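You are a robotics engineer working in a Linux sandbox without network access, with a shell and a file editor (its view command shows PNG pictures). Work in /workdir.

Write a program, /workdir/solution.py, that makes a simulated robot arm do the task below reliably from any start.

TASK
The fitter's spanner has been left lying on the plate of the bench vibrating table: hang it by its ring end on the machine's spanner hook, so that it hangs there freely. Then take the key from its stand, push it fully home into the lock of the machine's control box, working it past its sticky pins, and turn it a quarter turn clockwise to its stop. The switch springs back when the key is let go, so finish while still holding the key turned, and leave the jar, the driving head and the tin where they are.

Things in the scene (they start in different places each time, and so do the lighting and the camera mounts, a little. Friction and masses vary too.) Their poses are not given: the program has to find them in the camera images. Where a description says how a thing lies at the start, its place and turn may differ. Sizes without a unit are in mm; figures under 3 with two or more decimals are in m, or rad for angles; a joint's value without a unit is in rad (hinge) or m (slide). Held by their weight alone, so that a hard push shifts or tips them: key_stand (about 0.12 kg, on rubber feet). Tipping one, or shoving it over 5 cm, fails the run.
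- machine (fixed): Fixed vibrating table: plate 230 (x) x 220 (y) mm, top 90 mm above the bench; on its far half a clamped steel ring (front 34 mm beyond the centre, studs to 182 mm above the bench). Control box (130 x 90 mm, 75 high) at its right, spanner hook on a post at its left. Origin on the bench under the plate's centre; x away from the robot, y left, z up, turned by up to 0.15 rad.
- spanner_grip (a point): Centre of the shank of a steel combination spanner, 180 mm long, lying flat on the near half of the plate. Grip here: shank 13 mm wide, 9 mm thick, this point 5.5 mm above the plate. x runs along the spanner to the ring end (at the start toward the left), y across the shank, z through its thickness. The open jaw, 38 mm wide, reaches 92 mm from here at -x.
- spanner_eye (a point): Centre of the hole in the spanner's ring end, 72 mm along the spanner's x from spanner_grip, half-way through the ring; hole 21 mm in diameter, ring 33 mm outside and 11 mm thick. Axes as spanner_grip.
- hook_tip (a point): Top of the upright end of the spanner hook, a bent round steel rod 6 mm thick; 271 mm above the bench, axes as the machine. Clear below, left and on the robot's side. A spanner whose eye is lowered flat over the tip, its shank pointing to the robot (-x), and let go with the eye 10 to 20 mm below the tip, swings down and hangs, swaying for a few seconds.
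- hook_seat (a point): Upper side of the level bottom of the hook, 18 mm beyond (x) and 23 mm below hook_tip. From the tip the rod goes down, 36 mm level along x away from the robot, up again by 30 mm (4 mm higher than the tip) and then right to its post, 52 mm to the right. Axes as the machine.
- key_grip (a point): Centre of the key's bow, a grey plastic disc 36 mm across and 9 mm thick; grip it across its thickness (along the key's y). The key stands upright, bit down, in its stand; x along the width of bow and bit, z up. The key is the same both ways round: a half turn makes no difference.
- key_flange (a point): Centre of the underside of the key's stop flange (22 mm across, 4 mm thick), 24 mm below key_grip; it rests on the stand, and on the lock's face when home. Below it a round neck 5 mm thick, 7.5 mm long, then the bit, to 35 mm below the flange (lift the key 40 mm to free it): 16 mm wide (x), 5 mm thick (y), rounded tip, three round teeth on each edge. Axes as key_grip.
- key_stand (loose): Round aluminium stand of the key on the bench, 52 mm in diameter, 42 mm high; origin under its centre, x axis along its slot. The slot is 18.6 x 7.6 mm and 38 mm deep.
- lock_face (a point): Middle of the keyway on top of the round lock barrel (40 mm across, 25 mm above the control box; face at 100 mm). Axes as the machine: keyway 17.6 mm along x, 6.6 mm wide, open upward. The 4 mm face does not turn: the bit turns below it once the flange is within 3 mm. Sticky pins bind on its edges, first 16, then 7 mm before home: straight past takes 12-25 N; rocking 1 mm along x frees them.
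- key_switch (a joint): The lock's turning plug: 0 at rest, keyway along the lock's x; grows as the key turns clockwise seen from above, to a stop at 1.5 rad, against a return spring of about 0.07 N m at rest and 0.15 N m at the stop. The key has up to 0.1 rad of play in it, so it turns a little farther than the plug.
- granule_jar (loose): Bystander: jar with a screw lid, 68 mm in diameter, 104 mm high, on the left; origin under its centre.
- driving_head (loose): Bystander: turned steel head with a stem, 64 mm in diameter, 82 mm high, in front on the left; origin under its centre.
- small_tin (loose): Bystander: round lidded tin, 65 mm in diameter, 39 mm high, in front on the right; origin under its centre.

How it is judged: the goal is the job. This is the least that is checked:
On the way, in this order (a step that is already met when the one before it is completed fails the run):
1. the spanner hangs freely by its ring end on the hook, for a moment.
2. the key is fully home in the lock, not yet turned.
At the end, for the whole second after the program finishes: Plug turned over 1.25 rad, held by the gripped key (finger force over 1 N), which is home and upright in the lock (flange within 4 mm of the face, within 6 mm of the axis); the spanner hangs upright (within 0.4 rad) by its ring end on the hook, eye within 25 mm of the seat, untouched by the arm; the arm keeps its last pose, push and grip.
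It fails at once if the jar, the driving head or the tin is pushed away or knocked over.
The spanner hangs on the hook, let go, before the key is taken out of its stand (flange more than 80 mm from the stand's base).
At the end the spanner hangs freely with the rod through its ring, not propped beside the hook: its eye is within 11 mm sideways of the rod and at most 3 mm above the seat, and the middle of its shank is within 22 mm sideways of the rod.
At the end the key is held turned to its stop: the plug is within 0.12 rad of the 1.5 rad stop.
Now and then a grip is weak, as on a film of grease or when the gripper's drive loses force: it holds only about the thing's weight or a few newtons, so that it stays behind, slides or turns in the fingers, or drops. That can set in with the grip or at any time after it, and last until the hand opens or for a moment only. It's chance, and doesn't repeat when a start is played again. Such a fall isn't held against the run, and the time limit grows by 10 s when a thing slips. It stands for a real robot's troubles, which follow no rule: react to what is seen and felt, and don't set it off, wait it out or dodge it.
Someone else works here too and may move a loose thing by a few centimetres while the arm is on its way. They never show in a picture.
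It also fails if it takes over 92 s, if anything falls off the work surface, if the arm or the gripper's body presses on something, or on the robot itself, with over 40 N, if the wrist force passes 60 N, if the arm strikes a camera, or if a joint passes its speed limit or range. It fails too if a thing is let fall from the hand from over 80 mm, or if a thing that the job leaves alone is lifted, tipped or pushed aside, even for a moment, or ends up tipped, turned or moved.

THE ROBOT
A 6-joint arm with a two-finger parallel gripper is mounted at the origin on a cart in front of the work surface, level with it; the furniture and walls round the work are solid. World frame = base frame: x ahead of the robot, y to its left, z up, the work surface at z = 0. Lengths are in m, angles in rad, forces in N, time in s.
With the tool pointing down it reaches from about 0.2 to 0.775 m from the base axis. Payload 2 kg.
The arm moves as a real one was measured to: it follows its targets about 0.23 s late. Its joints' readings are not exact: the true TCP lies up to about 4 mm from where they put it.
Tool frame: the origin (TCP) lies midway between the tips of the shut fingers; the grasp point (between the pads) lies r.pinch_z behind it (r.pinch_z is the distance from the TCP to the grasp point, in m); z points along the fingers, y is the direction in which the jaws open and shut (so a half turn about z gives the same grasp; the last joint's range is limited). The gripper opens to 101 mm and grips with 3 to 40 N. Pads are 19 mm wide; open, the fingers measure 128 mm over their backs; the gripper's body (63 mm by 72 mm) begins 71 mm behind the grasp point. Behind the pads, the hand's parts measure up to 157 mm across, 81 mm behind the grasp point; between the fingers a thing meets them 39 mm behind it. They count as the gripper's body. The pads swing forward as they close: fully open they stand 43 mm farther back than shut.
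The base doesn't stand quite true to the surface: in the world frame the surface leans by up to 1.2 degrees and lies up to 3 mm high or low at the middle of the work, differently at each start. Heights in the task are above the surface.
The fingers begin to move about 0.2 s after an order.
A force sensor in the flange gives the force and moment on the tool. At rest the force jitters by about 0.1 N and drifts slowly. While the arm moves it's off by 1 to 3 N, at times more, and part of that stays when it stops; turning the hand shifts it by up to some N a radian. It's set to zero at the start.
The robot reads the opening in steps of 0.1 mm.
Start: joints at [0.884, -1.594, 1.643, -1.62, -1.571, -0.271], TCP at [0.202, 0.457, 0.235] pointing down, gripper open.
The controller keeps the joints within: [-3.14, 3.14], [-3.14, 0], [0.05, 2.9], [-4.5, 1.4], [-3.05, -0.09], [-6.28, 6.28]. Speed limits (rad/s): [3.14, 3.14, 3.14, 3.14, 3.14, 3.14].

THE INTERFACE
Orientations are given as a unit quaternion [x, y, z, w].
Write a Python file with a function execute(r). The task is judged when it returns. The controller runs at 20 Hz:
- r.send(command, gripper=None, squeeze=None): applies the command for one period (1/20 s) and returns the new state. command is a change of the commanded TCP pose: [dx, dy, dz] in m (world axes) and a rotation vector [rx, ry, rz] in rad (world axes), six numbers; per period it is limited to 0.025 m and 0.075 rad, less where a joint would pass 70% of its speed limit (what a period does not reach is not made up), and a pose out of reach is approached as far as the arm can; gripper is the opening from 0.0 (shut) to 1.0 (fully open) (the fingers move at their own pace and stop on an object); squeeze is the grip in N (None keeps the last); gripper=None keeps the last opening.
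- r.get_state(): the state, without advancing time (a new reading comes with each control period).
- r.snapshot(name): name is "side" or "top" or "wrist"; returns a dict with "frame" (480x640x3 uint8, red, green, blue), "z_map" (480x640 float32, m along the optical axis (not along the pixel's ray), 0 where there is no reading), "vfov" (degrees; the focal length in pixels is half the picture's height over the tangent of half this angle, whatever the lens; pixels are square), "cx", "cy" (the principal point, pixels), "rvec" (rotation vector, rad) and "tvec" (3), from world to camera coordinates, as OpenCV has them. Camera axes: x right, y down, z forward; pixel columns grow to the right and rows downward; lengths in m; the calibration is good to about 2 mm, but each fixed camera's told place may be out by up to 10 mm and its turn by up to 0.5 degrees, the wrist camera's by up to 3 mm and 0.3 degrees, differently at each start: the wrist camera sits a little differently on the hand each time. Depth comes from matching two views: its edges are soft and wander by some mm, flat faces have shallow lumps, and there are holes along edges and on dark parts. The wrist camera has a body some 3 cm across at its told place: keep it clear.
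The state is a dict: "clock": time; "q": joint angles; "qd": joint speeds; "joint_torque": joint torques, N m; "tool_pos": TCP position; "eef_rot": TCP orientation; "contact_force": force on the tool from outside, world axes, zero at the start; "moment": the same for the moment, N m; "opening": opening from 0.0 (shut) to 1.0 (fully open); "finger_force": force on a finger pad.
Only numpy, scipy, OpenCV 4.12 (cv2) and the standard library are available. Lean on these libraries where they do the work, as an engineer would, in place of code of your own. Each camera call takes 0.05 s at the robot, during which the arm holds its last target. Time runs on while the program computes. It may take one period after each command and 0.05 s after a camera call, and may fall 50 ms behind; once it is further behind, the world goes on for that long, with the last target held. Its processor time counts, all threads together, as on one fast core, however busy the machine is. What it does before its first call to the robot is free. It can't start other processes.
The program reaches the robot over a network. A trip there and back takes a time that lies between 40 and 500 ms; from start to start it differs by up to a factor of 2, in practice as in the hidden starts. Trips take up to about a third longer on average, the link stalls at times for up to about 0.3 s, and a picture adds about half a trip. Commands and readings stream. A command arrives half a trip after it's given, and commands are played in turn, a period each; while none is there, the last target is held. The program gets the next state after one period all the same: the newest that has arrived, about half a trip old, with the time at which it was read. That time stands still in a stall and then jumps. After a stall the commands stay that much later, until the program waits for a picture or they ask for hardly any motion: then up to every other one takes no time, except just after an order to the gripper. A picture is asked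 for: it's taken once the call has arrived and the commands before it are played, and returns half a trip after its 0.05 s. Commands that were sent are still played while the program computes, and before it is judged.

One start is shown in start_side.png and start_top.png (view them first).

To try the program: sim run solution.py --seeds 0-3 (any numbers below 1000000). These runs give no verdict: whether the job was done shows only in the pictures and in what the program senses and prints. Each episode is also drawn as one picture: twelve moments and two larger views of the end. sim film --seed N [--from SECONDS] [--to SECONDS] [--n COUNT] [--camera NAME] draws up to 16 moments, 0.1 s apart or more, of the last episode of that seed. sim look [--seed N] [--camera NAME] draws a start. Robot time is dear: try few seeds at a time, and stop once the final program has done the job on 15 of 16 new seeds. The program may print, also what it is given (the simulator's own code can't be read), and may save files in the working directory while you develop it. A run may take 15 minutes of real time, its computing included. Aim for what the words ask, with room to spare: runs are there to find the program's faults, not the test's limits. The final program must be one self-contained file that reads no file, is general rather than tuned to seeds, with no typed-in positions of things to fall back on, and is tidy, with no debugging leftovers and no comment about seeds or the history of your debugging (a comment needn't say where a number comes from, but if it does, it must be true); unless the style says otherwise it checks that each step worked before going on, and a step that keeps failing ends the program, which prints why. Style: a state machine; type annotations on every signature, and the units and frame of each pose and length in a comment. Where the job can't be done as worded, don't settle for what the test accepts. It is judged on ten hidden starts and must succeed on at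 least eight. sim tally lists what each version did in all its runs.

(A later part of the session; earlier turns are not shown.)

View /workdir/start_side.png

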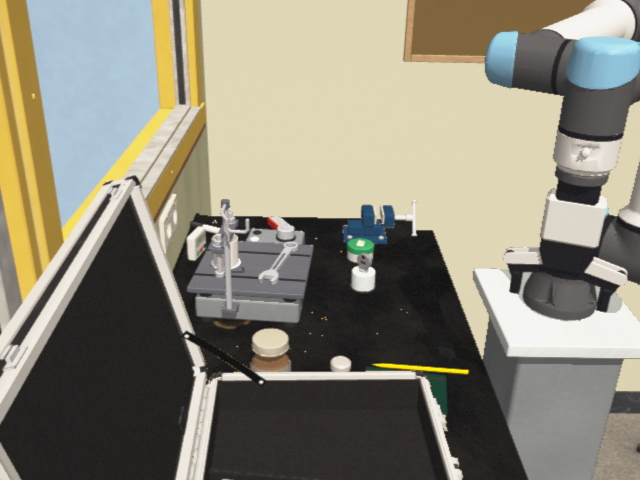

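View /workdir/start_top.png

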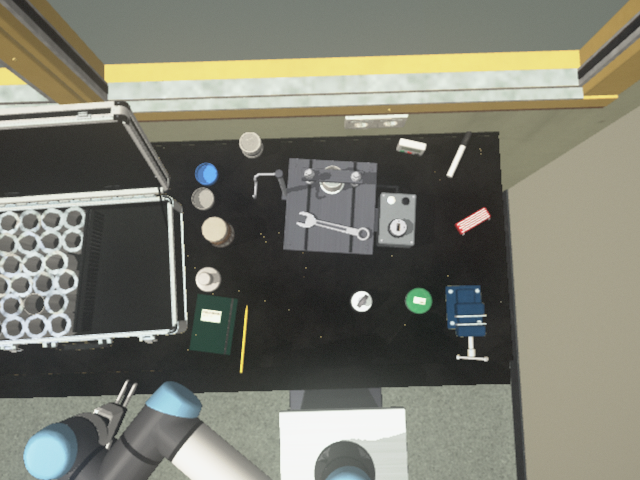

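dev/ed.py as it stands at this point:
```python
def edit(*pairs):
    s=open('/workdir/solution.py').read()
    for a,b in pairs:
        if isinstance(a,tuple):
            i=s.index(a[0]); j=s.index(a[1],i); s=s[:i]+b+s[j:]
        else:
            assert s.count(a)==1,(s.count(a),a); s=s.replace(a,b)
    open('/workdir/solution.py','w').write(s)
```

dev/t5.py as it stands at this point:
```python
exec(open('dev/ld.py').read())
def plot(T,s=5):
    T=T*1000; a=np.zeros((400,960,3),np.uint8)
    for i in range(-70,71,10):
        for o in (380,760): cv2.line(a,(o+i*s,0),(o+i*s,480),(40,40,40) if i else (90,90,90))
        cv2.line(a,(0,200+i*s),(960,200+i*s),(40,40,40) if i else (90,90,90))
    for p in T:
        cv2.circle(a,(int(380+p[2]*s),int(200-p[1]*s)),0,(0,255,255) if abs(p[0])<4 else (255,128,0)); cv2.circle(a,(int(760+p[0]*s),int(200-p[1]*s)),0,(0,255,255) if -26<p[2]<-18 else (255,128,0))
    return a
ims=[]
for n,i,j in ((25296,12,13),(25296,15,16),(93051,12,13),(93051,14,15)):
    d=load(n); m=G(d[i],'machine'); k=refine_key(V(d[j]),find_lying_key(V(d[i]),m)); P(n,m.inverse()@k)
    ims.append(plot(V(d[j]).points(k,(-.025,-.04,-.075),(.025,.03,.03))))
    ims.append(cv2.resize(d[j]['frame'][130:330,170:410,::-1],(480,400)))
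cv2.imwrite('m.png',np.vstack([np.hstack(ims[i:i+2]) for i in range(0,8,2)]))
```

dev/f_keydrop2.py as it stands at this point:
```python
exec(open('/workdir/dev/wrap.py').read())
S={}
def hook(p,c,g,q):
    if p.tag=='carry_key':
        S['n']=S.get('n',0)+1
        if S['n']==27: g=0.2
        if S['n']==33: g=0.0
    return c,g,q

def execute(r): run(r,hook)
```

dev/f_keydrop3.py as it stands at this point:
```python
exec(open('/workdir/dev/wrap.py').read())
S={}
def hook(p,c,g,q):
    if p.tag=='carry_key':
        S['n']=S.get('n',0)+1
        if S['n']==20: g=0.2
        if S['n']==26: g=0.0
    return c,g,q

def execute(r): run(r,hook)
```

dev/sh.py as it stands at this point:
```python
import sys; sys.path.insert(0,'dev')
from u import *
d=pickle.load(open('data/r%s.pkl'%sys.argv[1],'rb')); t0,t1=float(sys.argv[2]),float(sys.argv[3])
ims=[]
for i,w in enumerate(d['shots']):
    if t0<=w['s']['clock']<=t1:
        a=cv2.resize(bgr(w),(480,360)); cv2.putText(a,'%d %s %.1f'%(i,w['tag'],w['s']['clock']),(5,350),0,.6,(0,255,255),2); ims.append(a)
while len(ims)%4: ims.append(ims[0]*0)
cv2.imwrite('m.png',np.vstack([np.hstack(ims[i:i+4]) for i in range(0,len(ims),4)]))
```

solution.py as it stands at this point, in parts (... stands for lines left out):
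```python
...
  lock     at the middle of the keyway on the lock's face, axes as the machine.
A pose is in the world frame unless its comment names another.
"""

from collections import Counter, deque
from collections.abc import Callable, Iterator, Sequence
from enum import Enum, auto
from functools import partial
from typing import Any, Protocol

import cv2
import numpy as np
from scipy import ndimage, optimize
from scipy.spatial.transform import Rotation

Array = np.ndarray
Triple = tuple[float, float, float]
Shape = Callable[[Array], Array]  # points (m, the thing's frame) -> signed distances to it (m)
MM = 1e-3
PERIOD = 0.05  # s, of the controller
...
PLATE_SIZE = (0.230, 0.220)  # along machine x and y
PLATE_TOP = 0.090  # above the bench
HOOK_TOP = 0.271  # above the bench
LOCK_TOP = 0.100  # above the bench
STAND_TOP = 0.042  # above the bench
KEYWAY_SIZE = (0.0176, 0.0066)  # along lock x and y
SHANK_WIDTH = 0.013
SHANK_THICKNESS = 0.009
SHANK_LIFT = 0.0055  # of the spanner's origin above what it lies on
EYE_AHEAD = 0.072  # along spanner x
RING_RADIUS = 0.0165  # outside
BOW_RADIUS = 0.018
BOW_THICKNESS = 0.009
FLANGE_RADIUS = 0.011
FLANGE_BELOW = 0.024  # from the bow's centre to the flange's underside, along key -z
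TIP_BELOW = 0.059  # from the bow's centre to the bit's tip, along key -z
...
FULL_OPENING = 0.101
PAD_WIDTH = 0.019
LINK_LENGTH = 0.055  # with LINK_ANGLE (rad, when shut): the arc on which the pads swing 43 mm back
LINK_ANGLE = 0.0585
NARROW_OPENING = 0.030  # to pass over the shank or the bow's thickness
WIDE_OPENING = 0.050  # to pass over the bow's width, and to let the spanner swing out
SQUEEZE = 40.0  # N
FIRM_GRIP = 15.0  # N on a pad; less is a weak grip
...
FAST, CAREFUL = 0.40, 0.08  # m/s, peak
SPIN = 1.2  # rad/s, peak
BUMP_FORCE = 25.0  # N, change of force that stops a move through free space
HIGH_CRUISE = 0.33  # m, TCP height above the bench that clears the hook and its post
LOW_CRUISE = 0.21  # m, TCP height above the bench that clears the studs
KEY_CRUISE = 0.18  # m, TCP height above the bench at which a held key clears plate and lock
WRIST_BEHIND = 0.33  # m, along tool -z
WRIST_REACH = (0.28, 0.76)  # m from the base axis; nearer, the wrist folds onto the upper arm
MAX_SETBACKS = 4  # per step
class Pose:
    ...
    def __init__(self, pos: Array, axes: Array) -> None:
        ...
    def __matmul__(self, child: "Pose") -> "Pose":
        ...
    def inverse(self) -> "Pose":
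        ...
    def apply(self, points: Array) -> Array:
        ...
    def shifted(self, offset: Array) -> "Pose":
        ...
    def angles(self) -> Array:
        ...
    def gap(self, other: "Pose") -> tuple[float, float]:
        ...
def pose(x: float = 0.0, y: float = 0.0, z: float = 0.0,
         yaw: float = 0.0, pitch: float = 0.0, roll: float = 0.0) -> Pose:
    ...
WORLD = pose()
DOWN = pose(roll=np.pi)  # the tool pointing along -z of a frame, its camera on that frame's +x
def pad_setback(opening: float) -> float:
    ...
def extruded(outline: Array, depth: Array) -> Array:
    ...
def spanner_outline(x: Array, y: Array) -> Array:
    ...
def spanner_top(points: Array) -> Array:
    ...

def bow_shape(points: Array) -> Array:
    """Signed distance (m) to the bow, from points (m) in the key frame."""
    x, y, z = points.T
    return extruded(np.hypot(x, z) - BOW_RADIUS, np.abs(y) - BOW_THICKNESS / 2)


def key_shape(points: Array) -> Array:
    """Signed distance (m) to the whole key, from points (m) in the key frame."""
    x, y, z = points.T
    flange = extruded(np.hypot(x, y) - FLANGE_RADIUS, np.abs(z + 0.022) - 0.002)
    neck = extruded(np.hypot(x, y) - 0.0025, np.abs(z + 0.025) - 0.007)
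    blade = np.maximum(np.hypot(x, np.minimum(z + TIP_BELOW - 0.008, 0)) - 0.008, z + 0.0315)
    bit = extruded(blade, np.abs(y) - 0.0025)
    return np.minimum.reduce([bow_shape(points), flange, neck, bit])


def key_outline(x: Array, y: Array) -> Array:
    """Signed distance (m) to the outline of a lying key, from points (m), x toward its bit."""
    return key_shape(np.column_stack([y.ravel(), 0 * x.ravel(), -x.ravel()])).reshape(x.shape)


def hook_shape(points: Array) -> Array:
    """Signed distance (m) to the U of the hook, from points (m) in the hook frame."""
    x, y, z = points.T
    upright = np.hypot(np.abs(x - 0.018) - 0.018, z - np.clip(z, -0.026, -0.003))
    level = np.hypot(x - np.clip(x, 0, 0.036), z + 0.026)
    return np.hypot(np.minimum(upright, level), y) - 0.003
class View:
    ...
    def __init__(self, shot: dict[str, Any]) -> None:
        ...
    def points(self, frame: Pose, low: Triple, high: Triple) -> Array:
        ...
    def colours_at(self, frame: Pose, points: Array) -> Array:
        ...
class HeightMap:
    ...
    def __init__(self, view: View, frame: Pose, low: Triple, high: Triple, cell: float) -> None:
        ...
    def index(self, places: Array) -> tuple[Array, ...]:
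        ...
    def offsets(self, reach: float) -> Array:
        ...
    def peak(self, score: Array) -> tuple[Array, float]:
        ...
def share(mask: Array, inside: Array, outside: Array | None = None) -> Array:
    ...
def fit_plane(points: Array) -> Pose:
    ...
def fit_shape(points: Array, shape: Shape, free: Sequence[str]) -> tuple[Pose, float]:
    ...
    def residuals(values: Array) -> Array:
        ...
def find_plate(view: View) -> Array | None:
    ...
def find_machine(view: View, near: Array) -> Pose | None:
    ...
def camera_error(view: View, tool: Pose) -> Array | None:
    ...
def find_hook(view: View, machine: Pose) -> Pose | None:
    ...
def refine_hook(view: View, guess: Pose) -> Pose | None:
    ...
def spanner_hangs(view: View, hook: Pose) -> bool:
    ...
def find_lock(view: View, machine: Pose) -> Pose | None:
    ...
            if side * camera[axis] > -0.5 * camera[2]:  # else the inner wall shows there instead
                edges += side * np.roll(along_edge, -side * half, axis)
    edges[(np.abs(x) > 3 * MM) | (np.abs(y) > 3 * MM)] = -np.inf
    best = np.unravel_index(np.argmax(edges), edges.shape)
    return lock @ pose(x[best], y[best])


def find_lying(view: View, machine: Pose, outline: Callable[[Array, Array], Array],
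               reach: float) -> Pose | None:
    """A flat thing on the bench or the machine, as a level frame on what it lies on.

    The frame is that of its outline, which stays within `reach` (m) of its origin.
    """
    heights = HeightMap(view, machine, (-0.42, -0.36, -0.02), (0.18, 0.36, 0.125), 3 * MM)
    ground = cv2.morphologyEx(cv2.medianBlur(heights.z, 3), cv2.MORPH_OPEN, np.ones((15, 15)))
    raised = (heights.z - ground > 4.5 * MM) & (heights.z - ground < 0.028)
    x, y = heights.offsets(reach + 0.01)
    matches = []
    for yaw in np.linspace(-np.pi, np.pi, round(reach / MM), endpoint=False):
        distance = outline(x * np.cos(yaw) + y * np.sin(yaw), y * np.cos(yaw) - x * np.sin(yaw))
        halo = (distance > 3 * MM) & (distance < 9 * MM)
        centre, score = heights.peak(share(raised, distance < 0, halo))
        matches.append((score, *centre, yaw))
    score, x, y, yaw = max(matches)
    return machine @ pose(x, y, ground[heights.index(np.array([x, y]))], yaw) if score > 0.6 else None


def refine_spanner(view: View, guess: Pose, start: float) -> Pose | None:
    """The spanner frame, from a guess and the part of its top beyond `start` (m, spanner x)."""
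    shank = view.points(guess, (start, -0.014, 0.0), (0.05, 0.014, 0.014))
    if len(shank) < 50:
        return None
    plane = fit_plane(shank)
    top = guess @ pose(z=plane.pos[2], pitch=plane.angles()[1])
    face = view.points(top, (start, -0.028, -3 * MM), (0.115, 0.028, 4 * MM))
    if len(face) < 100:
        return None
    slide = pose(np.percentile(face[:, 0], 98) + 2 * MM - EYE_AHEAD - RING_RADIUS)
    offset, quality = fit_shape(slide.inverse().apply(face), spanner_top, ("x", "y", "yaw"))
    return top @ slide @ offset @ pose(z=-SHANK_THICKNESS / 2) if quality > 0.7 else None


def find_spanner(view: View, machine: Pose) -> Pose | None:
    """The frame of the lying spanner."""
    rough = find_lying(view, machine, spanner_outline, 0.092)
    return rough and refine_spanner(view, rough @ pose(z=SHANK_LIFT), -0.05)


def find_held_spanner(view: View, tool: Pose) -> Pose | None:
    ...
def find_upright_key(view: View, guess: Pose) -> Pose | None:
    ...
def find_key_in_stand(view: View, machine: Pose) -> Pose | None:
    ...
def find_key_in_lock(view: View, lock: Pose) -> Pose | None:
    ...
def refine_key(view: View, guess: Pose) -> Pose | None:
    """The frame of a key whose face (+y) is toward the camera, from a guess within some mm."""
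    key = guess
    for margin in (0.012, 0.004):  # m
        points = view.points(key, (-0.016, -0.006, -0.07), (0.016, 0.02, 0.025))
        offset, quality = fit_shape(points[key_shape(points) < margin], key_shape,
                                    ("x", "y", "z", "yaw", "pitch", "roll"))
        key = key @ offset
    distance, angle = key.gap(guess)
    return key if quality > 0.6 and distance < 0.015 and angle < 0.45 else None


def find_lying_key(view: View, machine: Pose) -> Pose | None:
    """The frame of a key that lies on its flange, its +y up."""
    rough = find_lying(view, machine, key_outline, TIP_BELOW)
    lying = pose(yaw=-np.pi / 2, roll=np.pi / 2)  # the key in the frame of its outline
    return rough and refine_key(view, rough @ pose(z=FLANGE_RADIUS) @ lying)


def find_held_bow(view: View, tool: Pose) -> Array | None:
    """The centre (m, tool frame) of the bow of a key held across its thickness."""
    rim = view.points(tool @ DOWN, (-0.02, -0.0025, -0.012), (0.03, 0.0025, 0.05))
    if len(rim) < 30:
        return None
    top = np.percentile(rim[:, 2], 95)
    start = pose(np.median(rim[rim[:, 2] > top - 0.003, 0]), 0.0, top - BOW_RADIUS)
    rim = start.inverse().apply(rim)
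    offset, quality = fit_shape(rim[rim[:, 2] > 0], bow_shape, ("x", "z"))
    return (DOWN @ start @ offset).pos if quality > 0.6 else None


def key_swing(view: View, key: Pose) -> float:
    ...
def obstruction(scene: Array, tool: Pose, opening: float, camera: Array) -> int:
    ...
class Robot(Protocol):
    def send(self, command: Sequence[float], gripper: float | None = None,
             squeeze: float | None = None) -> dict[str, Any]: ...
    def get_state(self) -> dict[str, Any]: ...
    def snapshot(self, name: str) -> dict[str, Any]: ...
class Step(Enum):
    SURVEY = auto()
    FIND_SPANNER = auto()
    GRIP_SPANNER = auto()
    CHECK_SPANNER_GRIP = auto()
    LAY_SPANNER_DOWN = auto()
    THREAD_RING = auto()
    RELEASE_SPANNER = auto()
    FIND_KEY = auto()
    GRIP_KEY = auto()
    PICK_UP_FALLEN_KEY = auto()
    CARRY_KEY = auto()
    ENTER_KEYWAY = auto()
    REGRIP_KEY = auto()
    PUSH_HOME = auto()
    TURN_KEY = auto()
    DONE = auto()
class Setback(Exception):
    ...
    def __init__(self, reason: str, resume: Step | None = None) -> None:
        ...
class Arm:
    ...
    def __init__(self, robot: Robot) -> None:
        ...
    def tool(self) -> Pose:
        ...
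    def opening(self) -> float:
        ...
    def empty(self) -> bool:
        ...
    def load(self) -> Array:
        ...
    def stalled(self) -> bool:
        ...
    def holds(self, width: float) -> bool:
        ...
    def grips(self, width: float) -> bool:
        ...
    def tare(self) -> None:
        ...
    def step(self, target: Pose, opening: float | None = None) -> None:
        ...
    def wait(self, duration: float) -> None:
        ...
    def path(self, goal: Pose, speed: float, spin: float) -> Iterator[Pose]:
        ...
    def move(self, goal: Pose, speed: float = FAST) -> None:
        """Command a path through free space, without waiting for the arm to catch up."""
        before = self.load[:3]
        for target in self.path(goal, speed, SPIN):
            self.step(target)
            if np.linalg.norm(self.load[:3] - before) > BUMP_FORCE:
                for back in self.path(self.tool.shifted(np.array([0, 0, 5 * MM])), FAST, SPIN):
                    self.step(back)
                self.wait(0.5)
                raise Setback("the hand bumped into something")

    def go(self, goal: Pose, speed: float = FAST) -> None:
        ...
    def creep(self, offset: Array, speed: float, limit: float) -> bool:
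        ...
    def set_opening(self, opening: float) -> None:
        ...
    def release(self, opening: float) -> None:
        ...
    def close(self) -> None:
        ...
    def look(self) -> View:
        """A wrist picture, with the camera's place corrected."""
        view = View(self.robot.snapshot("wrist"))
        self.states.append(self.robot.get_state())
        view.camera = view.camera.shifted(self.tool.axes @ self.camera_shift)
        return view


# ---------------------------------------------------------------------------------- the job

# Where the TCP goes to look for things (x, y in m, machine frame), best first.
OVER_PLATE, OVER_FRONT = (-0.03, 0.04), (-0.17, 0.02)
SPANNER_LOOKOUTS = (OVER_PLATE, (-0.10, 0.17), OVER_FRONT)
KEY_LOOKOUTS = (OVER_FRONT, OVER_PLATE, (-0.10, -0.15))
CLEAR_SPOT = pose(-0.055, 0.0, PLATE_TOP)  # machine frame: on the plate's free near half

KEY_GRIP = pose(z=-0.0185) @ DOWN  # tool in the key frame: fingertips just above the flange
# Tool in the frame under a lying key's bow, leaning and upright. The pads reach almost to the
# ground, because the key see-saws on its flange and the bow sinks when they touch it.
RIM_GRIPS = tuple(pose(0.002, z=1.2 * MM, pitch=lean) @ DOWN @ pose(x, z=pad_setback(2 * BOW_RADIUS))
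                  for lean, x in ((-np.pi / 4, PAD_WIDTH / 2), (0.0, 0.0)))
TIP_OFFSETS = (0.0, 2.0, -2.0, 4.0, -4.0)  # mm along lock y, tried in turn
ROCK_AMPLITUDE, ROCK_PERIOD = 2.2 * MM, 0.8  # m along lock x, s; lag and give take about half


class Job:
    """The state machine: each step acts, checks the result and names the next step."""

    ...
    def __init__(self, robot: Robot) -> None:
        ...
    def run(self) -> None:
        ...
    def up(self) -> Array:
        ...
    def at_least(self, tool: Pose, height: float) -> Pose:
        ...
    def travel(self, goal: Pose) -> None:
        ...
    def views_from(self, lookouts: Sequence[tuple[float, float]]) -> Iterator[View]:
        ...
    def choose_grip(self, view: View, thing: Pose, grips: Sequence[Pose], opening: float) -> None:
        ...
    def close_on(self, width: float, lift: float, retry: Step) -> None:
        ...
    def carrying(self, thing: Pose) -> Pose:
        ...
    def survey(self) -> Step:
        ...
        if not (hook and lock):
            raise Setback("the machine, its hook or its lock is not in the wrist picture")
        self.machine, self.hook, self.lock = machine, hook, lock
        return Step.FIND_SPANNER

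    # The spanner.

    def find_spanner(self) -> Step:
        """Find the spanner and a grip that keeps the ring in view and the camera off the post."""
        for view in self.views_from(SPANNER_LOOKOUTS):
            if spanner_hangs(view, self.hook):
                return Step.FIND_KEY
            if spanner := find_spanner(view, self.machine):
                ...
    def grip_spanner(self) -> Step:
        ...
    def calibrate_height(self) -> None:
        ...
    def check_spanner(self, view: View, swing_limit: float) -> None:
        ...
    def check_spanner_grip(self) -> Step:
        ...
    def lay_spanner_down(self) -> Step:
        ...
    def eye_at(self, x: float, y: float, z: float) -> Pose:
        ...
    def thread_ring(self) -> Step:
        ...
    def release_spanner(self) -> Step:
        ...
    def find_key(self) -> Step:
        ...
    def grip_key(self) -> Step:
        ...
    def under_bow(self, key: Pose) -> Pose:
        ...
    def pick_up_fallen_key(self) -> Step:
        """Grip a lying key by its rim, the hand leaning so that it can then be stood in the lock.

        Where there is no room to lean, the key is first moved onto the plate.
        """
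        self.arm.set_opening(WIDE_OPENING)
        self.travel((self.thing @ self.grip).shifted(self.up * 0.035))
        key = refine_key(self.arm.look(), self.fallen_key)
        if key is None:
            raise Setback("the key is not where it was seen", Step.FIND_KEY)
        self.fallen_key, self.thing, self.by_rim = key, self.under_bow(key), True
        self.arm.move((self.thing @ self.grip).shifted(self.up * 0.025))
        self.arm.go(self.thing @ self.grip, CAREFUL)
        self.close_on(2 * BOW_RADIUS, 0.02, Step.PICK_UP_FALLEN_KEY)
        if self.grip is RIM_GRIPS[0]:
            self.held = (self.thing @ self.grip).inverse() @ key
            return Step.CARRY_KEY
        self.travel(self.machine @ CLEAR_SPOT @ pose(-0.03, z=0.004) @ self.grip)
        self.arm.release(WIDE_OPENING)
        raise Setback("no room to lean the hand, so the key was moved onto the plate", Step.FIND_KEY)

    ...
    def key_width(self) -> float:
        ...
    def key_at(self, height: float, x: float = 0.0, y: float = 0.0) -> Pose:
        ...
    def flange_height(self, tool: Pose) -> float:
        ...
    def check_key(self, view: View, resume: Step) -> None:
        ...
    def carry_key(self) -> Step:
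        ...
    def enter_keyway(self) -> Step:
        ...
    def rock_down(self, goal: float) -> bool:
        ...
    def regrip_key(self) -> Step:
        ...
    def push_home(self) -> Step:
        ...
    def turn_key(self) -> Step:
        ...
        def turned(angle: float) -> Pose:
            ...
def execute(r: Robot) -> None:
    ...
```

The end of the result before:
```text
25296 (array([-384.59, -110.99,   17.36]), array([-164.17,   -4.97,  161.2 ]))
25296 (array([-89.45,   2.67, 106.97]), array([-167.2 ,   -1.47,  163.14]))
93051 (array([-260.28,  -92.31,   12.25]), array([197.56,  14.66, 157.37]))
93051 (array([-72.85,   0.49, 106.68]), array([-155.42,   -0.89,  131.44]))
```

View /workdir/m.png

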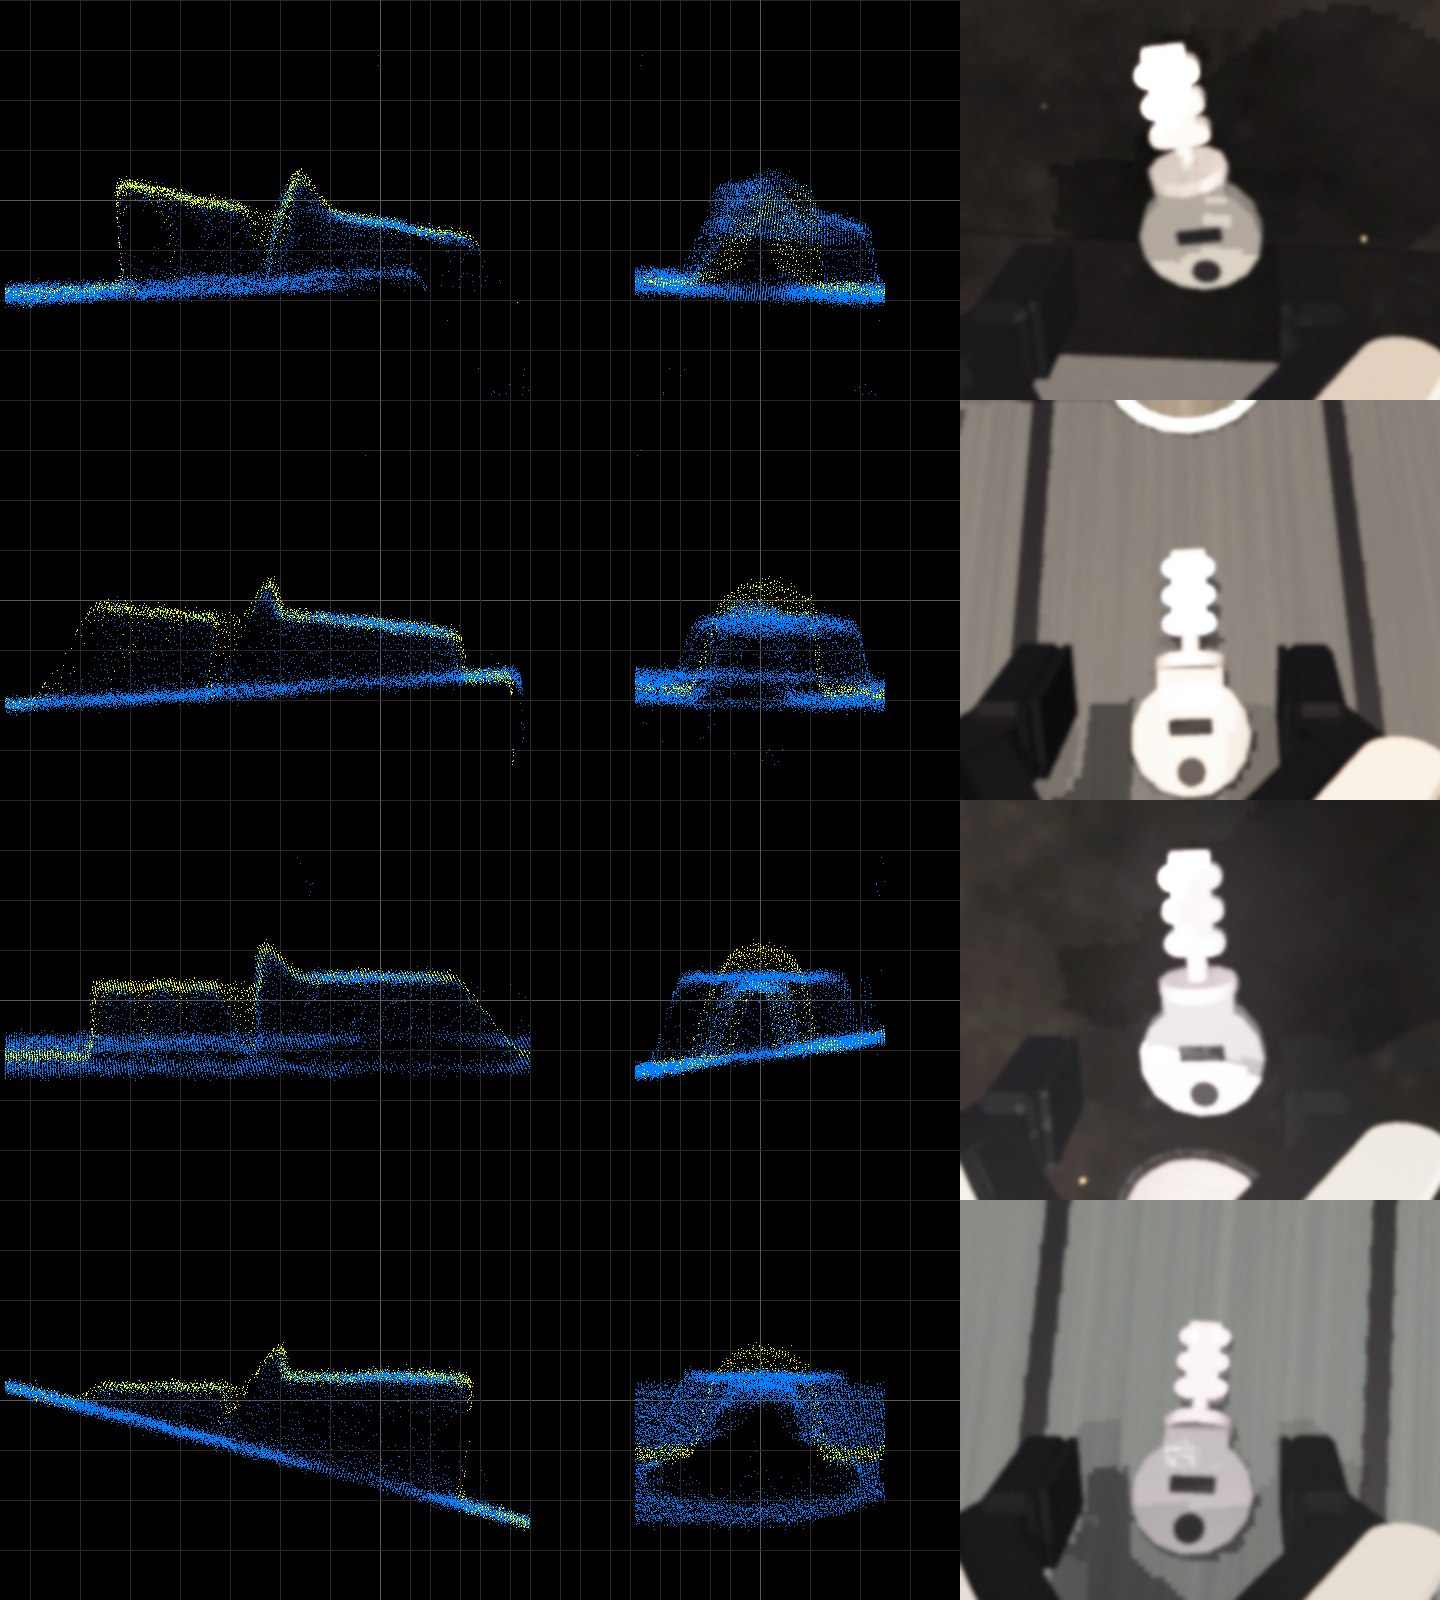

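```bash
cd /workdir; cat > /tmp/e.py <<'E'
import sys; sys.path.insert(0,'dev')
from ed import edit
edit(
(('def key_shape','def key_outline'),'''def key_shape(points: Array) -> Array:
    """Signed distance (m) to the key as seen from +y, from points (m) in the key frame.

    The shape is solid toward -y, so that no fit can settle on the side that is out of sight.
    """
    x, y, z = points.T
    radius = np.hypot(x, np.maximum(y, 0))
    shoulder = extruded(np.abs(x) - 0.010, np.abs(z + 0.010) - 0.010)
    bow = extruded(np.minimum(np.hypot(x, z) - BOW_RADIUS, shoulder), y - BOW_THICKNESS / 2)
    flange = extruded(radius - FLANGE_RADIUS, np.abs(z + 0.022) - 0.002)
    neck = extruded(radius - 0.0025, np.abs(z + 0.028) - 0.004)
    blade = np.maximum(np.hypot(x, np.minimum(z + TIP_BELOW - 0.008, 0)) - 0.008, z + 0.0315)
    return np.minimum.reduce([bow, flange, neck, extruded(blade, y - 0.0025)])


'''),
(('    key = guess\n    for margin','def find_lying_key'),'''    key = guess
    for margin, floor in ((0.012, -0.008), (0.003, -0.001)):  # m: off the shape, along key y
        points = view.points(key, (-0.016, floor, -0.07), (0.016, 0.02, 0.025))
        points = points[key_shape(points) < margin]
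        offset, quality = fit_shape(points, key_shape, ("x", "y", "z", "yaw", "pitch", "roll"))
        key = key @ offset
    distance, angle = key.gap(guess)
    if quality < 0.75 or distance > 0.015 or angle > 0.45:
        return None
    x, _, z = offset.inverse().apply(points).T
    whole = min(np.mean(x > 0.011), np.mean(x < -0.011), np.mean(z < -0.035)) > 0.03
    return key if whole else None


'''),
(('''                for back in self.path(self.tool''','    def creep'),'''                self.back_off()
                raise Setback("the hand bumped into something")

    def go(self, goal: Pose, speed: float = FAST) -> None:
        """Move to a tool pose and wait until the arm stands there."""
        for _ in range(2):
            self.move(goal, speed)
            for _ in range(25):
                self.wait(PERIOD)
                distance, angle = self.tool.gap(goal)
                if distance < 0.5 * MM and angle < 0.002:
                    return
            self.back_off()
        raise Setback("the arm did not reach its pose")

    def back_off(self) -> None:
        """Rise clear of any contact, and drop whatever motion the controller has cut short."""
        for target in self.path(self.tool.shifted(np.array([0, 0, 0.01])), FAST, SPIN):
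            self.step(target)
        self.wait(1.0)
        self.target = self.tool

'''),
('pose(-0.03, z=0.004) @ self.grip','pose(-0.03, z=0.007) @ self.grip'),
)
E
python3 /tmp/e.py
cat > dev/t5.py <<'E'
exec(open('dev/ld.py').read())
verbose()
for n in (25296,95607,93051,44804):
  d=load(n); k=None; print('=====',n)
  for i,w in enumerate(d):
    if w['tag']=='find_key' and w['s']['clock']>30:
        m=G(w,'machine'); k=find_lying_key(V(w),m); P('%d far'%i,k and m.inverse()@k)
    if w['tag'].startswith('pick') and k:
        k2=refine_key(V(w),k); P('%d near'%i,k2 and m.inverse()@k2); k=k2 or k; print((m.inverse()@k).apply(np.array([0,0,-.022]))*1000)
    if w['tag']=='carry_key' and w['s']['opening']>.25:
        k2=refine_key(V(w),tool(w)@G(w,'held')); P('%d held'%i,k2 and tool(w).inverse()@k2)
E
python3 dev/t5.py
```

```text
===== 25296
   fit key_shape 539 [-1.42 -4.47  1.29] [-0.14 -0.05  0.22] q 0.73
   fit key_shape 396 [-1.68 -0.12 -0.35] [ 0.02 -0.04  0.  ] q 0.83
12 far None
   fit key_shape 1854 [ 1.36 -4.81  0.95] [0.02 0.05 0.16] q 0.82
   fit key_shape 1543 [-0.99 -0.08  0.52] [0.01 0.03 0.01] q 0.85
15 far (array([-88.52,  -0.32,  97.74]), array([-154.96,   -2.83,  173.39]))
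   fit key_shape 5073 [-0.22 -0.06  0.77] [ 0.01 -0.02 -0.  ] q 0.82
   fit key_shape 4015 [ 0.18  0.06 -1.85] [-0.01  0.01 -0.  ] q 0.96
16 near (array([-87.45,  -0.29,  97.91]), array([-156.17,   -2.82,  172.84]))
[-65.73   0.01 101.36]
   fit key_shape 4539 [  0.9  -10.18  -0.54] [0.04 0.04 0.1 ] q 0.90
   fit key_shape 4345 [-0.92 -0.01  0.03] [-0.    0.04 -0.  ] q 0.95
17 held (array([-11.35,   0.13,  -3.6 ]), array([ 147.76,   -0.89, -219.98]))
===== 95607
   fit key_shape 628 [ 4.54 -5.6   1.85] [-0.07  0.06 -0.03] q 0.79
   fit key_shape 548 [ 1.22 -0.22  0.26] [-0.02  0.02  0.  ] q 0.82
12 far None
   fit key_shape 0 [0. 0. 0.] [0. 0. 0.] q 0.00
   fit key_shape 0 [0. 0. 0.] [0. 0. 0.] q 0.00
13 far None
   fit key_shape 1087 [ 6.17 -6.35  2.36] [-0.54  0.19  0.06] q 0.58
   fit key_shape 824 [ 1.83 -0.99 -0.14] [-0.14  0.05  0.01] q 0.71
14 far None
===== 93051
   fit key_shape 829 [ 0.91 -0.9  -0.42] [-0.18 -0.04 -0.  ] q 0.76
   fit key_shape 639 [-1.5  -0.01 -0.04] [ 0.   -0.06  0.  ] q 0.80
12 far None
   fit key_shape 1808 [-1.11  4.13 -2.73] [-0.01 -0.08 -0.26] q 0.87
   fit key_shape 1681 [1.29 0.07 0.18] [ 0.02  0.05 -0.01] q 0.89
14 far (array([-72.53,  -0.03, 106.72]), array([-154.81,    0.16,  130.96]))
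   fit key_shape 6092 [ 0.34 -0.09 -0.41] [ 0.   -0.    0.01] q 0.71
   fit key_shape 4163 [-1.39  0.    0.78] [-0.   -0.06 -0.  ] q 0.95
15 near (array([-72.93,   1.01, 106.73]), array([-160.38,   -1.4 ,  131.8 ]))
[-51.65   0.23 101.22]
   fit key_shape 4632 [-0.95 -0.3  -0.78] [-0.01 -0.02  0.01] q 0.97
   fit key_shape 4594 [1.62 0.01 0.54] [-0.01 -0.03 -0.  ] q 0.98
16 held (array([-6.24,  0.67, -7.7 ]), array([ 161.2 ,    1.94, -234.84]))
===== 44804
   fit key_shape 1371 [-1.74 -0.89  0.36] [ 0.09 -0.02 -0.01] q 0.75
   fit key_shape 1070 [ 1.4  -0.19  0.35] [-0.01  0.1  -0.  ] q 0.81
13 far None
   fit key_shape 5078 [-1.04 -0.62 -0.7 ] [-0.03  0.    0.  ] q 0.94
   fit key_shape 4831 [-1.26  0.01  0.02] [ 0.   -0.09  0.  ] q 0.98
15 held (array([ -4.25,  -2.16, -11.27]), array([ 152.35,   16.92, -234.55]))
```

```bash
cd /workdir; cat > dev/t6.py <<'E'
src=open('solution.py').read().replace("    if quality < 0.75 or distance > 0.015","    x,_,z=offset.inverse().apply(points).T; print('   ',round(quality,2),round(distance,3),round(angle,2),len(x) and np.array([np.mean(x>.011),np.mean(x<-.011),np.mean(x>.009),np.mean(x<-.009),np.mean(z<-.035)])*100)\n    if quality < 0.75 or distance > 0.015")
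exec(open('dev/ld.py').read()); exec(src)
for n in (25296,95607,93051,44804):
  d=load(n); k=None; print('=====',n)
  for i,w in enumerate(d):
    if w['tag'] in('find_key','find_spanner'):
        m=G(w,'machine'); print(i,w['tag'],w['s']['clock']); k=find_lying_key(V(w),m)
E
python3 dev/t6.py
```

```text
===== 25296
3 find_spanner 4.3167
    0.93 0.014 0.54 [ 0.   2.4  5.6  2.4 83.2]
9 find_key 23.2
    0.0 0.0 0.0 0
12 find_key 33.925
    0.83 0.005 0.27 [11.11  0.   15.66  2.53 24.24]
15 find_key 54.5583
    0.85 0.005 0.18 [ 9.33  6.8  14.91 11.21 20.09]
===== 95607
3 find_spanner 4.6
    0.68 0.002 0.1 [ 0.    1.5   0.   12.24 10.75]
9 find_key 22.975
    0.0 0.0 0.0 0
12 find_key 34.325
    0.82 0.008 0.12 [ 0.   16.79  0.   24.64 29.74]
13 find_key 34.9333
    0.0 0.0 0.0 0
14 find_key 36.8667
    0.71 0.011 0.73 [ 5.83 29.85 12.38 37.14 16.75]
===== 93051
3 find_spanner 4.5333
    0.8 0.009 0.74 [ 9.71 25.13 15.94 32.76  0.  ]
9 find_key 23.4417
    0.0 0.0 0.0 0
12 find_key 34.6333
    0.8 0.001 0.2 [ 9.7   2.03 13.3   7.51 18.  ]
14 find_key 50.8167
    0.89 0.005 0.26 [ 4.7   7.85  8.63 12.55 23.02]
===== 44804
3 find_spanner 4.7
    0.72 0.008 0.05 [ 4.34  9.23  8.86 13.94 27.79]
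9 find_key 25.4583
    0.89 0.034 0.83 [70.21  0.   76.6   0.    0.  ]
13 find_key 40.8333
    0.81 0.001 0.11 [ 2.52 12.15  4.77 19.81 21.12]
```

```bash
cd /workdir; cat > /tmp/e.py <<'E'
import sys; sys.path.insert(0,'dev')
from ed import edit
edit(
(('''    x, _, z = offset.inverse().apply(points).T
    whole''','def find_lying_key'),'''    x, _, z = offset.inverse().apply(points).T
    bow, bit = np.abs(z) < 0.01, z < -0.035
    whole = min(bow.mean(), bit.mean()) > 0.08 and np.ptp(np.percentile(x[bow], [3, 97])) > 0.021
    return key if whole else None


'''),
)
E
python3 /tmp/e.py; python3 dev/t5.py | grep -v fit; sim run dev/f_keydrop2.py --seeds 12-13;  sim run dev/f_keydrop3.py --seeds 14
```

```text
===== 25296
12 far (array([-384.99, -110.98,    7.45]), array([-161.31,   12.38,  178.25]))
13 near (array([-388.44, -116.69,    7.49]), array([-147.13,   -6.21,  178.73]))
[-367.09 -114.27   12.2 ]
14 near None
[-367.09 -114.27   12.2 ]
15 far (array([-88.52,  -0.32,  97.74]), array([-154.96,   -2.83,  173.39]))
16 near (array([-87.45,  -0.29,  97.91]), array([-156.17,   -2.82,  172.84]))
[-65.73   0.01 101.36]
17 held (array([-11.35,   0.13,  -3.6 ]), array([ 147.76,   -0.89, -219.98]))
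===== 95607
12 far None
13 far None
14 far None
===== 93051
12 far (array([-264.25,  -93.73,   11.37]), array([189.37,  17.35, 155.14]))
13 near (array([-260.12,  -93.1 ,   12.39]), array([192.51,  13.76, 156.9 ]))
[-280.75 -100.73   12.35]
14 far (array([-72.53,  -0.03, 106.72]), array([-154.81,    0.16,  130.96]))
15 near (array([-72.93,   1.01, 106.73]), array([-160.38,   -1.4 ,  131.8 ]))
[-51.65   0.23 101.22]
16 held (array([-6.24,  0.67, -7.7 ]), array([ 161.2 ,    1.94, -234.84]))
===== 44804
13 far (array([ -81.68, -290.56,   11.84]), array([-164.74,   -7.69,  155.9 ]))
14 near (array([ -79.8 , -288.68,    8.49]), array([-180.42,  -17.81,  158.03]))
[ -58.39 -293.74    8.69]
15 held (array([ -4.25,  -2.16, -11.27]), array([ 152.35,   16.92, -234.55]))
seed 12: ran (60.45 s, 2.67 s of it while the program computed)
  peaks (forces smoothed over 0.04 s; joint_speed as a share of its limit): {'wrist_N': 18.54, 'joint_speed': 0.44}
  printed:
    13.2 s, CHECK_SPANNER_GRIP: the spanner is not in the hand
    42.0 s, CARRY_KEY: the key is not in the hand
    49.3 s, FIND_KEY: there is no room for the hand around it
    55.9 s, FIND_KEY: there is no room for the hand around it
    58.1 s, FIND_KEY: there is no room for the hand around it
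    58.7 s, FIND_KEY: there is no room for the hand around it
    Giving up: FIND_KEY keeps failing.
    survey@0 find_spanner@3 grip_spanner@5 check_spanner_grip@12 find_spanner@13 grip_spanner@17 check_spanner_grip@23 thread_ring@24 release_spanner@30 find_key@32 grip_key@34 carry_key@39 find_key@42 find_key@50 find_key@56 find_key@58
    shift [-1.04 -0.47  0.37]
    log 93254
seed 13: ran (58.62 s, 3.19 s of it while the program computed)
  peaks (forces smoothed over 0.04 s; joint_speed as a share of its limit): {'wrist_N': 11.79, 'joint_speed': 0.36}
  printed:
    32.1 s, CARRY_KEY: the key is not in the hand
    38.9 s, FIND_KEY: the key is nowhere to be seen
    45.1 s, FIND_KEY: the key is nowhere to be seen
    51.0 s, FIND_KEY: the key is nowhere to be seen
    57.0 s, FIND_KEY: the key is nowhere to be seen
    Giving up: FIND_KEY keeps failing.
    survey@0 find_spanner@3 grip_spanner@5 check_spanner_grip@13 thread_ring@14 release_spanner@20 find_key@22 grip_key@24 carry_key@29 find_key@32 find_key@39 find_key@45 find_key@51
    shift [ 0.02 -2.13  0.79]
    log 66737
seed 12 drawn, picture: /workdir/pics/film_20_12.png
seed 13 drawn, picture: /workdir/pics/film_20_13.png
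2 run
seed 14: ran (84.02 s, 1.0 s of it while the program computed)
  peaks (forces smoothed over 0.04 s; joint_speed as a share of its limit): {'wrist_N': 18.61, 'joint_speed': 0.65}
  printed:
    31.2 s, CARRY_KEY: the key is not in the hand
    48.8 s, PICK_UP_FALLEN_KEY: no room to lean the hand, so the key was moved onto the plate
    Done: the spanner hangs on the hook and the key is held at its stop.
    survey@0 find_spanner@4 grip_spanner@5 check_spanner_grip@12 thread_ring@13 release_spanner@19 find_key@21 grip_key@23 carry_key@28 find_key@31 pick_up_fallen_key@34 find_key@49 pick_up_fallen_key@52 carry_key@56 enter_keyway@61 regrip_key@66 push_home@72 turn_key@77
    shift [ 0.83 -1.27  0.55]
    log 01134
seed 14 drawn, picture: /workdir/pics/film_21_14.png
1 run
```

```bash
cd /workdir; python3 dev/sh.py 93254 41 50; cp m.png m2.png;  python3 dev/sh.py 66737 31 39; python3 -c "
import cv2,numpy as np
cv2.imwrite('m.png',np.vstack([cv2.imread('m2.png'),cv2.imread('m.png')]))"; sed -i 's/(25296,95607,93051,44804)/(93254,66737)/' dev/t6.py; python3 dev/t6.py
```

View /workdir/m.png

```text
===== 93254
3 find_spanner 4.5667
    0.64 0.004 0.61 [15.15  2.03 23.7   3.7  32.86]
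6 find_spanner 17.075
    0.69 0.007 0.09 [ 3.16 11.7   6.62 17.16 28.38]
12 find_key 34.15
    0.0 0.0 0.0 0
15 find_key 45.075
    0.0 0.0 0.0 0
16 find_key 47.125
    0.76 0.008 0.14 [ 1.31 10.67  3.   16.29 27.34]
17 find_key 49.3083
    0.78 0.006 0.32 [ 3.15 14.25  7.44 20.3  15.26]
18 find_key 51.6083
    0.0 0.0 0.0 0
19 find_key 53.6667
    0.81 0.006 0.13 [ 0.56  9.98  2.26 14.69 26.18]
20 find_key 55.85
    0.76 0.002 0.28 [ 6.61 10.42 10.8  16.77 16.26]
21 find_key 58.0583
    0.8 0.009 0.3 [ 2.46 11.    5.66 16.45 20.3 ]
22 find_key 58.7
    0.81 0.009 0.28 [ 2.98 10.69  6.78 16.03 20.76]
===== 66737
3 find_spanner 4.325
    0.95 0.021 0.62 [ 0.    0.    6.58  0.   80.26]
9 find_key 24.4417
    0.0 0.0 0.0 0
12 find_key 34.925
    0.0 0.0 0.0 0
13 find_key 36.8667
    0.7 0.01 0.22 [ 0.   29.82  0.   47.46 30.02]
14 find_key 38.925
    0.0 0.0 0.0 0
15 find_key 41.0917
    0.0 0.0 0.0 0
16 find_key 43.025
    0.0 0.0 0.0 0
17 find_key 45.0583
    0.0 0.0 0.0 [0. 0. 0. 0. 0.]
18 find_key 47.0833
    0.0 0.0 0.0 0
19 find_key 48.9583
    0.0 0.0 0.0 [0. 0. 0. 0. 0.]
20 find_key 51.0083
    0.94 0.022 0.17 [86.15  0.   93.85  0.    0.  ]
21 find_key 53.075
    0.0 0.0 0.0 0
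22 find_key 54.95
    0.0 0.0 0.0 [  0. 100.   0. 100.   0.]
23 find_key 56.9833
    0.0 0.0 0.0 [14.29  0.   42.86  0.    0.  ]
```

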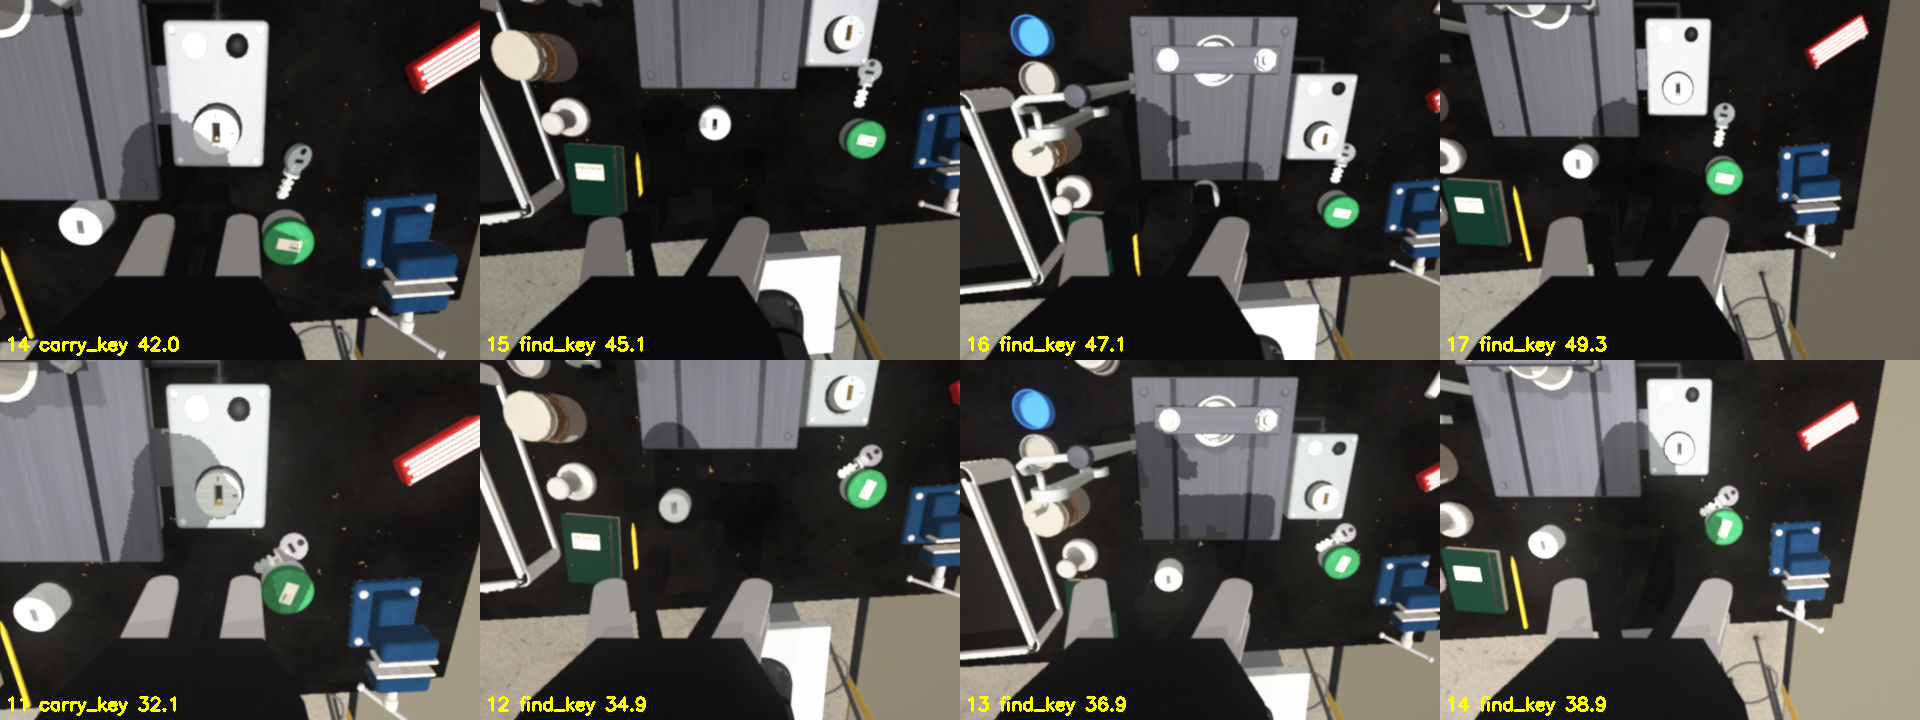

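```bash
cd /workdir; cat > /tmp/e.py <<'E'
import sys; sys.path.insert(0,'dev')
from ed import edit
edit(
(('def find_lying(view','def refine_spanner'),'''def lying_matches(view: View, machine: Pose, outline: Callable[[Array, Array], Array],
                  reach: float) -> Iterator[Pose]:
    """Likely places of a flat thing, best first, as level frames on what it would lie on.

    The frames are those of its outline, which stays within `reach` (m) of its origin.
    """
    heights = HeightMap(view, machine, (-0.42, -0.36, -0.02), (0.18, 0.36, 0.125), 3 * MM)
    ground = cv2.morphologyEx(cv2.medianBlur(heights.z, 3), cv2.MORPH_OPEN, np.ones((15, 15)))
    raised = (heights.z - ground > 4.5 * MM) & (heights.z - ground < 0.028)
    x, y = heights.offsets(reach + 0.01)
    yaws = np.linspace(-np.pi, np.pi, round(reach / MM), endpoint=False)
    scores = []
    for yaw in yaws:
        distance = outline(x * np.cos(yaw) + y * np.sin(yaw), y * np.cos(yaw) - x * np.sin(yaw))
        scores.append(share(raised, distance < 0, (distance > 3 * MM) & (distance < 9 * MM)))
    scores = np.array(scores)
    best = scores.max(axis=0)
    for _ in range(6):
        centre, score = heights.peak(best)
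        if score < 0.55:
            return
        i, j = heights.index(centre)
        yield machine @ pose(*centre, ground[i, j], yaws[np.argmax(scores[:, i, j])])
        best[max(i - 7, 0):i + 8, max(j - 7, 0):j + 8] = 0


'''),
('''    rough = find_lying(view, machine, spanner_outline, 0.092)
    return rough and refine_spanner(view, rough @ pose(z=SHANK_LIFT), -0.05)
''','''    for match in lying_matches(view, machine, spanner_outline, 0.092):
        if spanner := refine_spanner(view, match @ pose(z=SHANK_LIFT), -0.05):
            return spanner
    return None
'''),
(('    rough = find_lying(view, machine, key_outline','def find_held_bow'),'''    lying = pose(z=FLANGE_RADIUS, yaw=-np.pi / 2, roll=np.pi / 2)  # in the frame of its outline
    for match in lying_matches(view, machine, key_outline, TIP_BELOW):
        if key := refine_key(view, match @ lying):
            return key
    return None


'''),
(("# Tool in the frame under",'TIP_OFFSETS = '),'''# Tool in the frame under a lying key's bow: first the leaning grip with which the key can be stood
# up, then others for cramped places. The pads reach almost to the ground, because the key see-saws
# on its flange and the bow sinks when they touch it.
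RIM_GRIPS = tuple(
    pose(z=1.2 * MM, yaw=yaw, pitch=lean) @ DOWN
    @ pose(-np.sign(lean) * PAD_WIDTH / 2, z=pad_setback(2 * BOW_RADIUS))
    for yaw, lean in [(0.0, -np.pi / 4), *product((0.0, 0.55, -0.55), (0.0, 0.4, -0.4))])
'''),
('from functools import partial\n','from itertools import product\n'),
('quality < 0.75 or distance','quality < 0.72 or distance'),
("pose(-0.03, z=0.007) @ self.grip","pose(-0.04, z=0.007) @ self.grip"),
)
E
python3 /tmp/e.py
cat > dev/t6.py <<'E'
exec(open('dev/ld.py').read())
import glob
class J(Job):
    def __init__(s): pass
for n in (93254,66737,95607,25296,93051,44804,'01134',77366,66931,85237):
  d=load(n); k=None; print('=====',n)
  for i,w in enumerate(d):
    if w['tag'] in('find_key','find_spanner') and w['s']['clock']<52:
        m=G(w,'machine'); v=V(w); t=time.time(); k=find_lying_key(v,m); t=time.time()-t; sp=find_spanner(v,m); g=None
        if k:
            j=J(); j.machine=m; j.camera=np.array([.08,.018,-.173])
            try: j.choose_grip(v,j.under_bow(k),RIM_GRIPS,.05); g=[x is j.grip for x in RIM_GRIPS].index(True)
            except Setback: g='no room'
        print(i,w['tag'],round(w['s']['clock']),'key',k and (m.inverse()@k).pos*1000,g,'sp',sp and (m.inverse()@sp).pos*1000,round(t,2))
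E
python3 dev/t6.py
```

```text
===== 93254
3 find_spanner 5 key [-78.14 -65.24  95.41] 0 sp [-59.28  -9.12  95.4 ] 0.37
6 find_spanner 17 key [-70.96 -64.57  95.3 ] 0 sp [-57.79  -4.07  95.29] 0.28
12 find_key 34 key None None sp None 0.27
15 find_key 45 key [ -90.6  -249.38   11.05] 2 sp None 0.25
16 find_key 47 key None None sp None 0.36
17 find_key 49 key [ -92.22 -249.6    11.  ] 2 sp None 0.23
18 find_key 52 key [ -90.79 -252.74   12.11] 2 sp None 0.23
===== 66737
3 find_spanner 4 key [-79.96 -68.91  94.6 ] 0 sp [-53.82  -6.85  94.94] 0.26
9 find_key 24 key None None sp None 0.29
12 find_key 35 key [-130.53 -257.47   12.43] 0 sp None 0.3
13 find_key 37 key None None sp None 0.32
14 find_key 39 key None None sp None 0.28
15 find_key 41 key None None sp None 0.4
16 find_key 43 key None None sp None 0.35
17 find_key 45 key [-131.1  -259.59   12.04] 0 sp None 0.25
18 find_key 47 key None None sp None 0.3
19 find_key 49 key [-202.6  -357.29    7.81] no room sp [-174.65  333.59  102.43] 0.4
20 find_key 51 key None None sp None 0.27
===== 95607
3 find_spanner 5 key [-36.21  78.34  94.54] 1 sp [-40.7    8.72  94.89] 0.33
9 find_key 23 key [ -32.37 -326.06   19.4 ] 0 sp None 0.25
12 find_key 34 key [ -30.82 -325.39   19.43] 0 sp None 0.28
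13 find_key 35 key [ -32.16 -326.26   19.19] 0 sp None 0.27
14 find_key 37 key None None sp None 0.3
===== 25296
3 find_spanner 4 key [-280.9  -351.57   73.14] 7 sp [-50.41  -4.72  94.96] 0.25
9 find_key 23 key None None sp None 0.26
12 find_key 34 key [-384.99 -110.98    7.45] 1 sp None 0.24
===== 93051
3 find_spanner 5 key [-46.21 -63.06  95.1 ] 0 sp [-35.85   0.99  95.15] 0.3
9 find_key 23 key None None sp None 0.39
12 find_key 35 key [-264.25  -93.73   11.37] 1 sp None 0.24
14 find_key 51 key [-72.53  -0.03 106.72] 0 sp None 0.25
===== 44804
3 find_spanner 5 key [-76.4   81.69  94.59] 0 sp [-60.09  15.1   94.78] 0.23
9 find_key 25 key None None sp None 0.31
13 find_key 41 key [ -81.68 -290.56   11.84] 0 sp None 0.24
===== 01134
3 find_spanner 5 key [ -93.8  -326.89   18.58] 0 sp [-31.56 -15.54  94.87] 0.38
9 find_key 23 key [ -92.54 -328.73   19.15] 0 sp None 0.25
12 find_key 34 key [-192.68   19.88   11.95] 1 sp None 0.25
14 find_key 51 key [-79.76   3.85 107.31] 0 sp None 0.24
===== 77366
3 find_spanner 4 key [-78.02 -63.5   95.1 ] 0 sp [-63.91  -4.41  95.03] 0.34
6 find_spanner 16 key [-88.37 -57.47  95.34] 0 sp [-63.79  -5.17  95.09] 0.35
10 find_spanner 28 key None None sp [-130.63  342.25  101.72] 0.31
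11 find_spanner 30 key [-198.87  116.25    5.14] 0 sp [-134.11  128.63    5.21] 0.33
18 find_key 48 key None None sp None 0.32
===== 66931
3 find_spanner 4 key [-56.15 -47.67  95.6 ] 0 sp [-65.7    7.47  95.01] 0.45
7 find_spanner 20 key [ -86.45 -324.98   18.14] 0 sp None 0.35
8 find_spanner 22 key [-200.71  130.62    5.68] 1 sp [-136.93  132.01    5.07] 0.34
14 find_key 37 key [ -83.9  -324.87   18.99] 0 sp None 0.26
===== 85237
3 find_spanner 4 key [ -28.5  -337.52   18.49] 0 sp [-79.3   9.9  94.9] 0.34
8 find_spanner 23 key None None sp None 0.32
9 find_spanner 25 key [-256.95   48.49    4.84] 0 sp [-211.88   15.74    4.33] 0.26
15 find_key 41 key None None sp None 0.26
```

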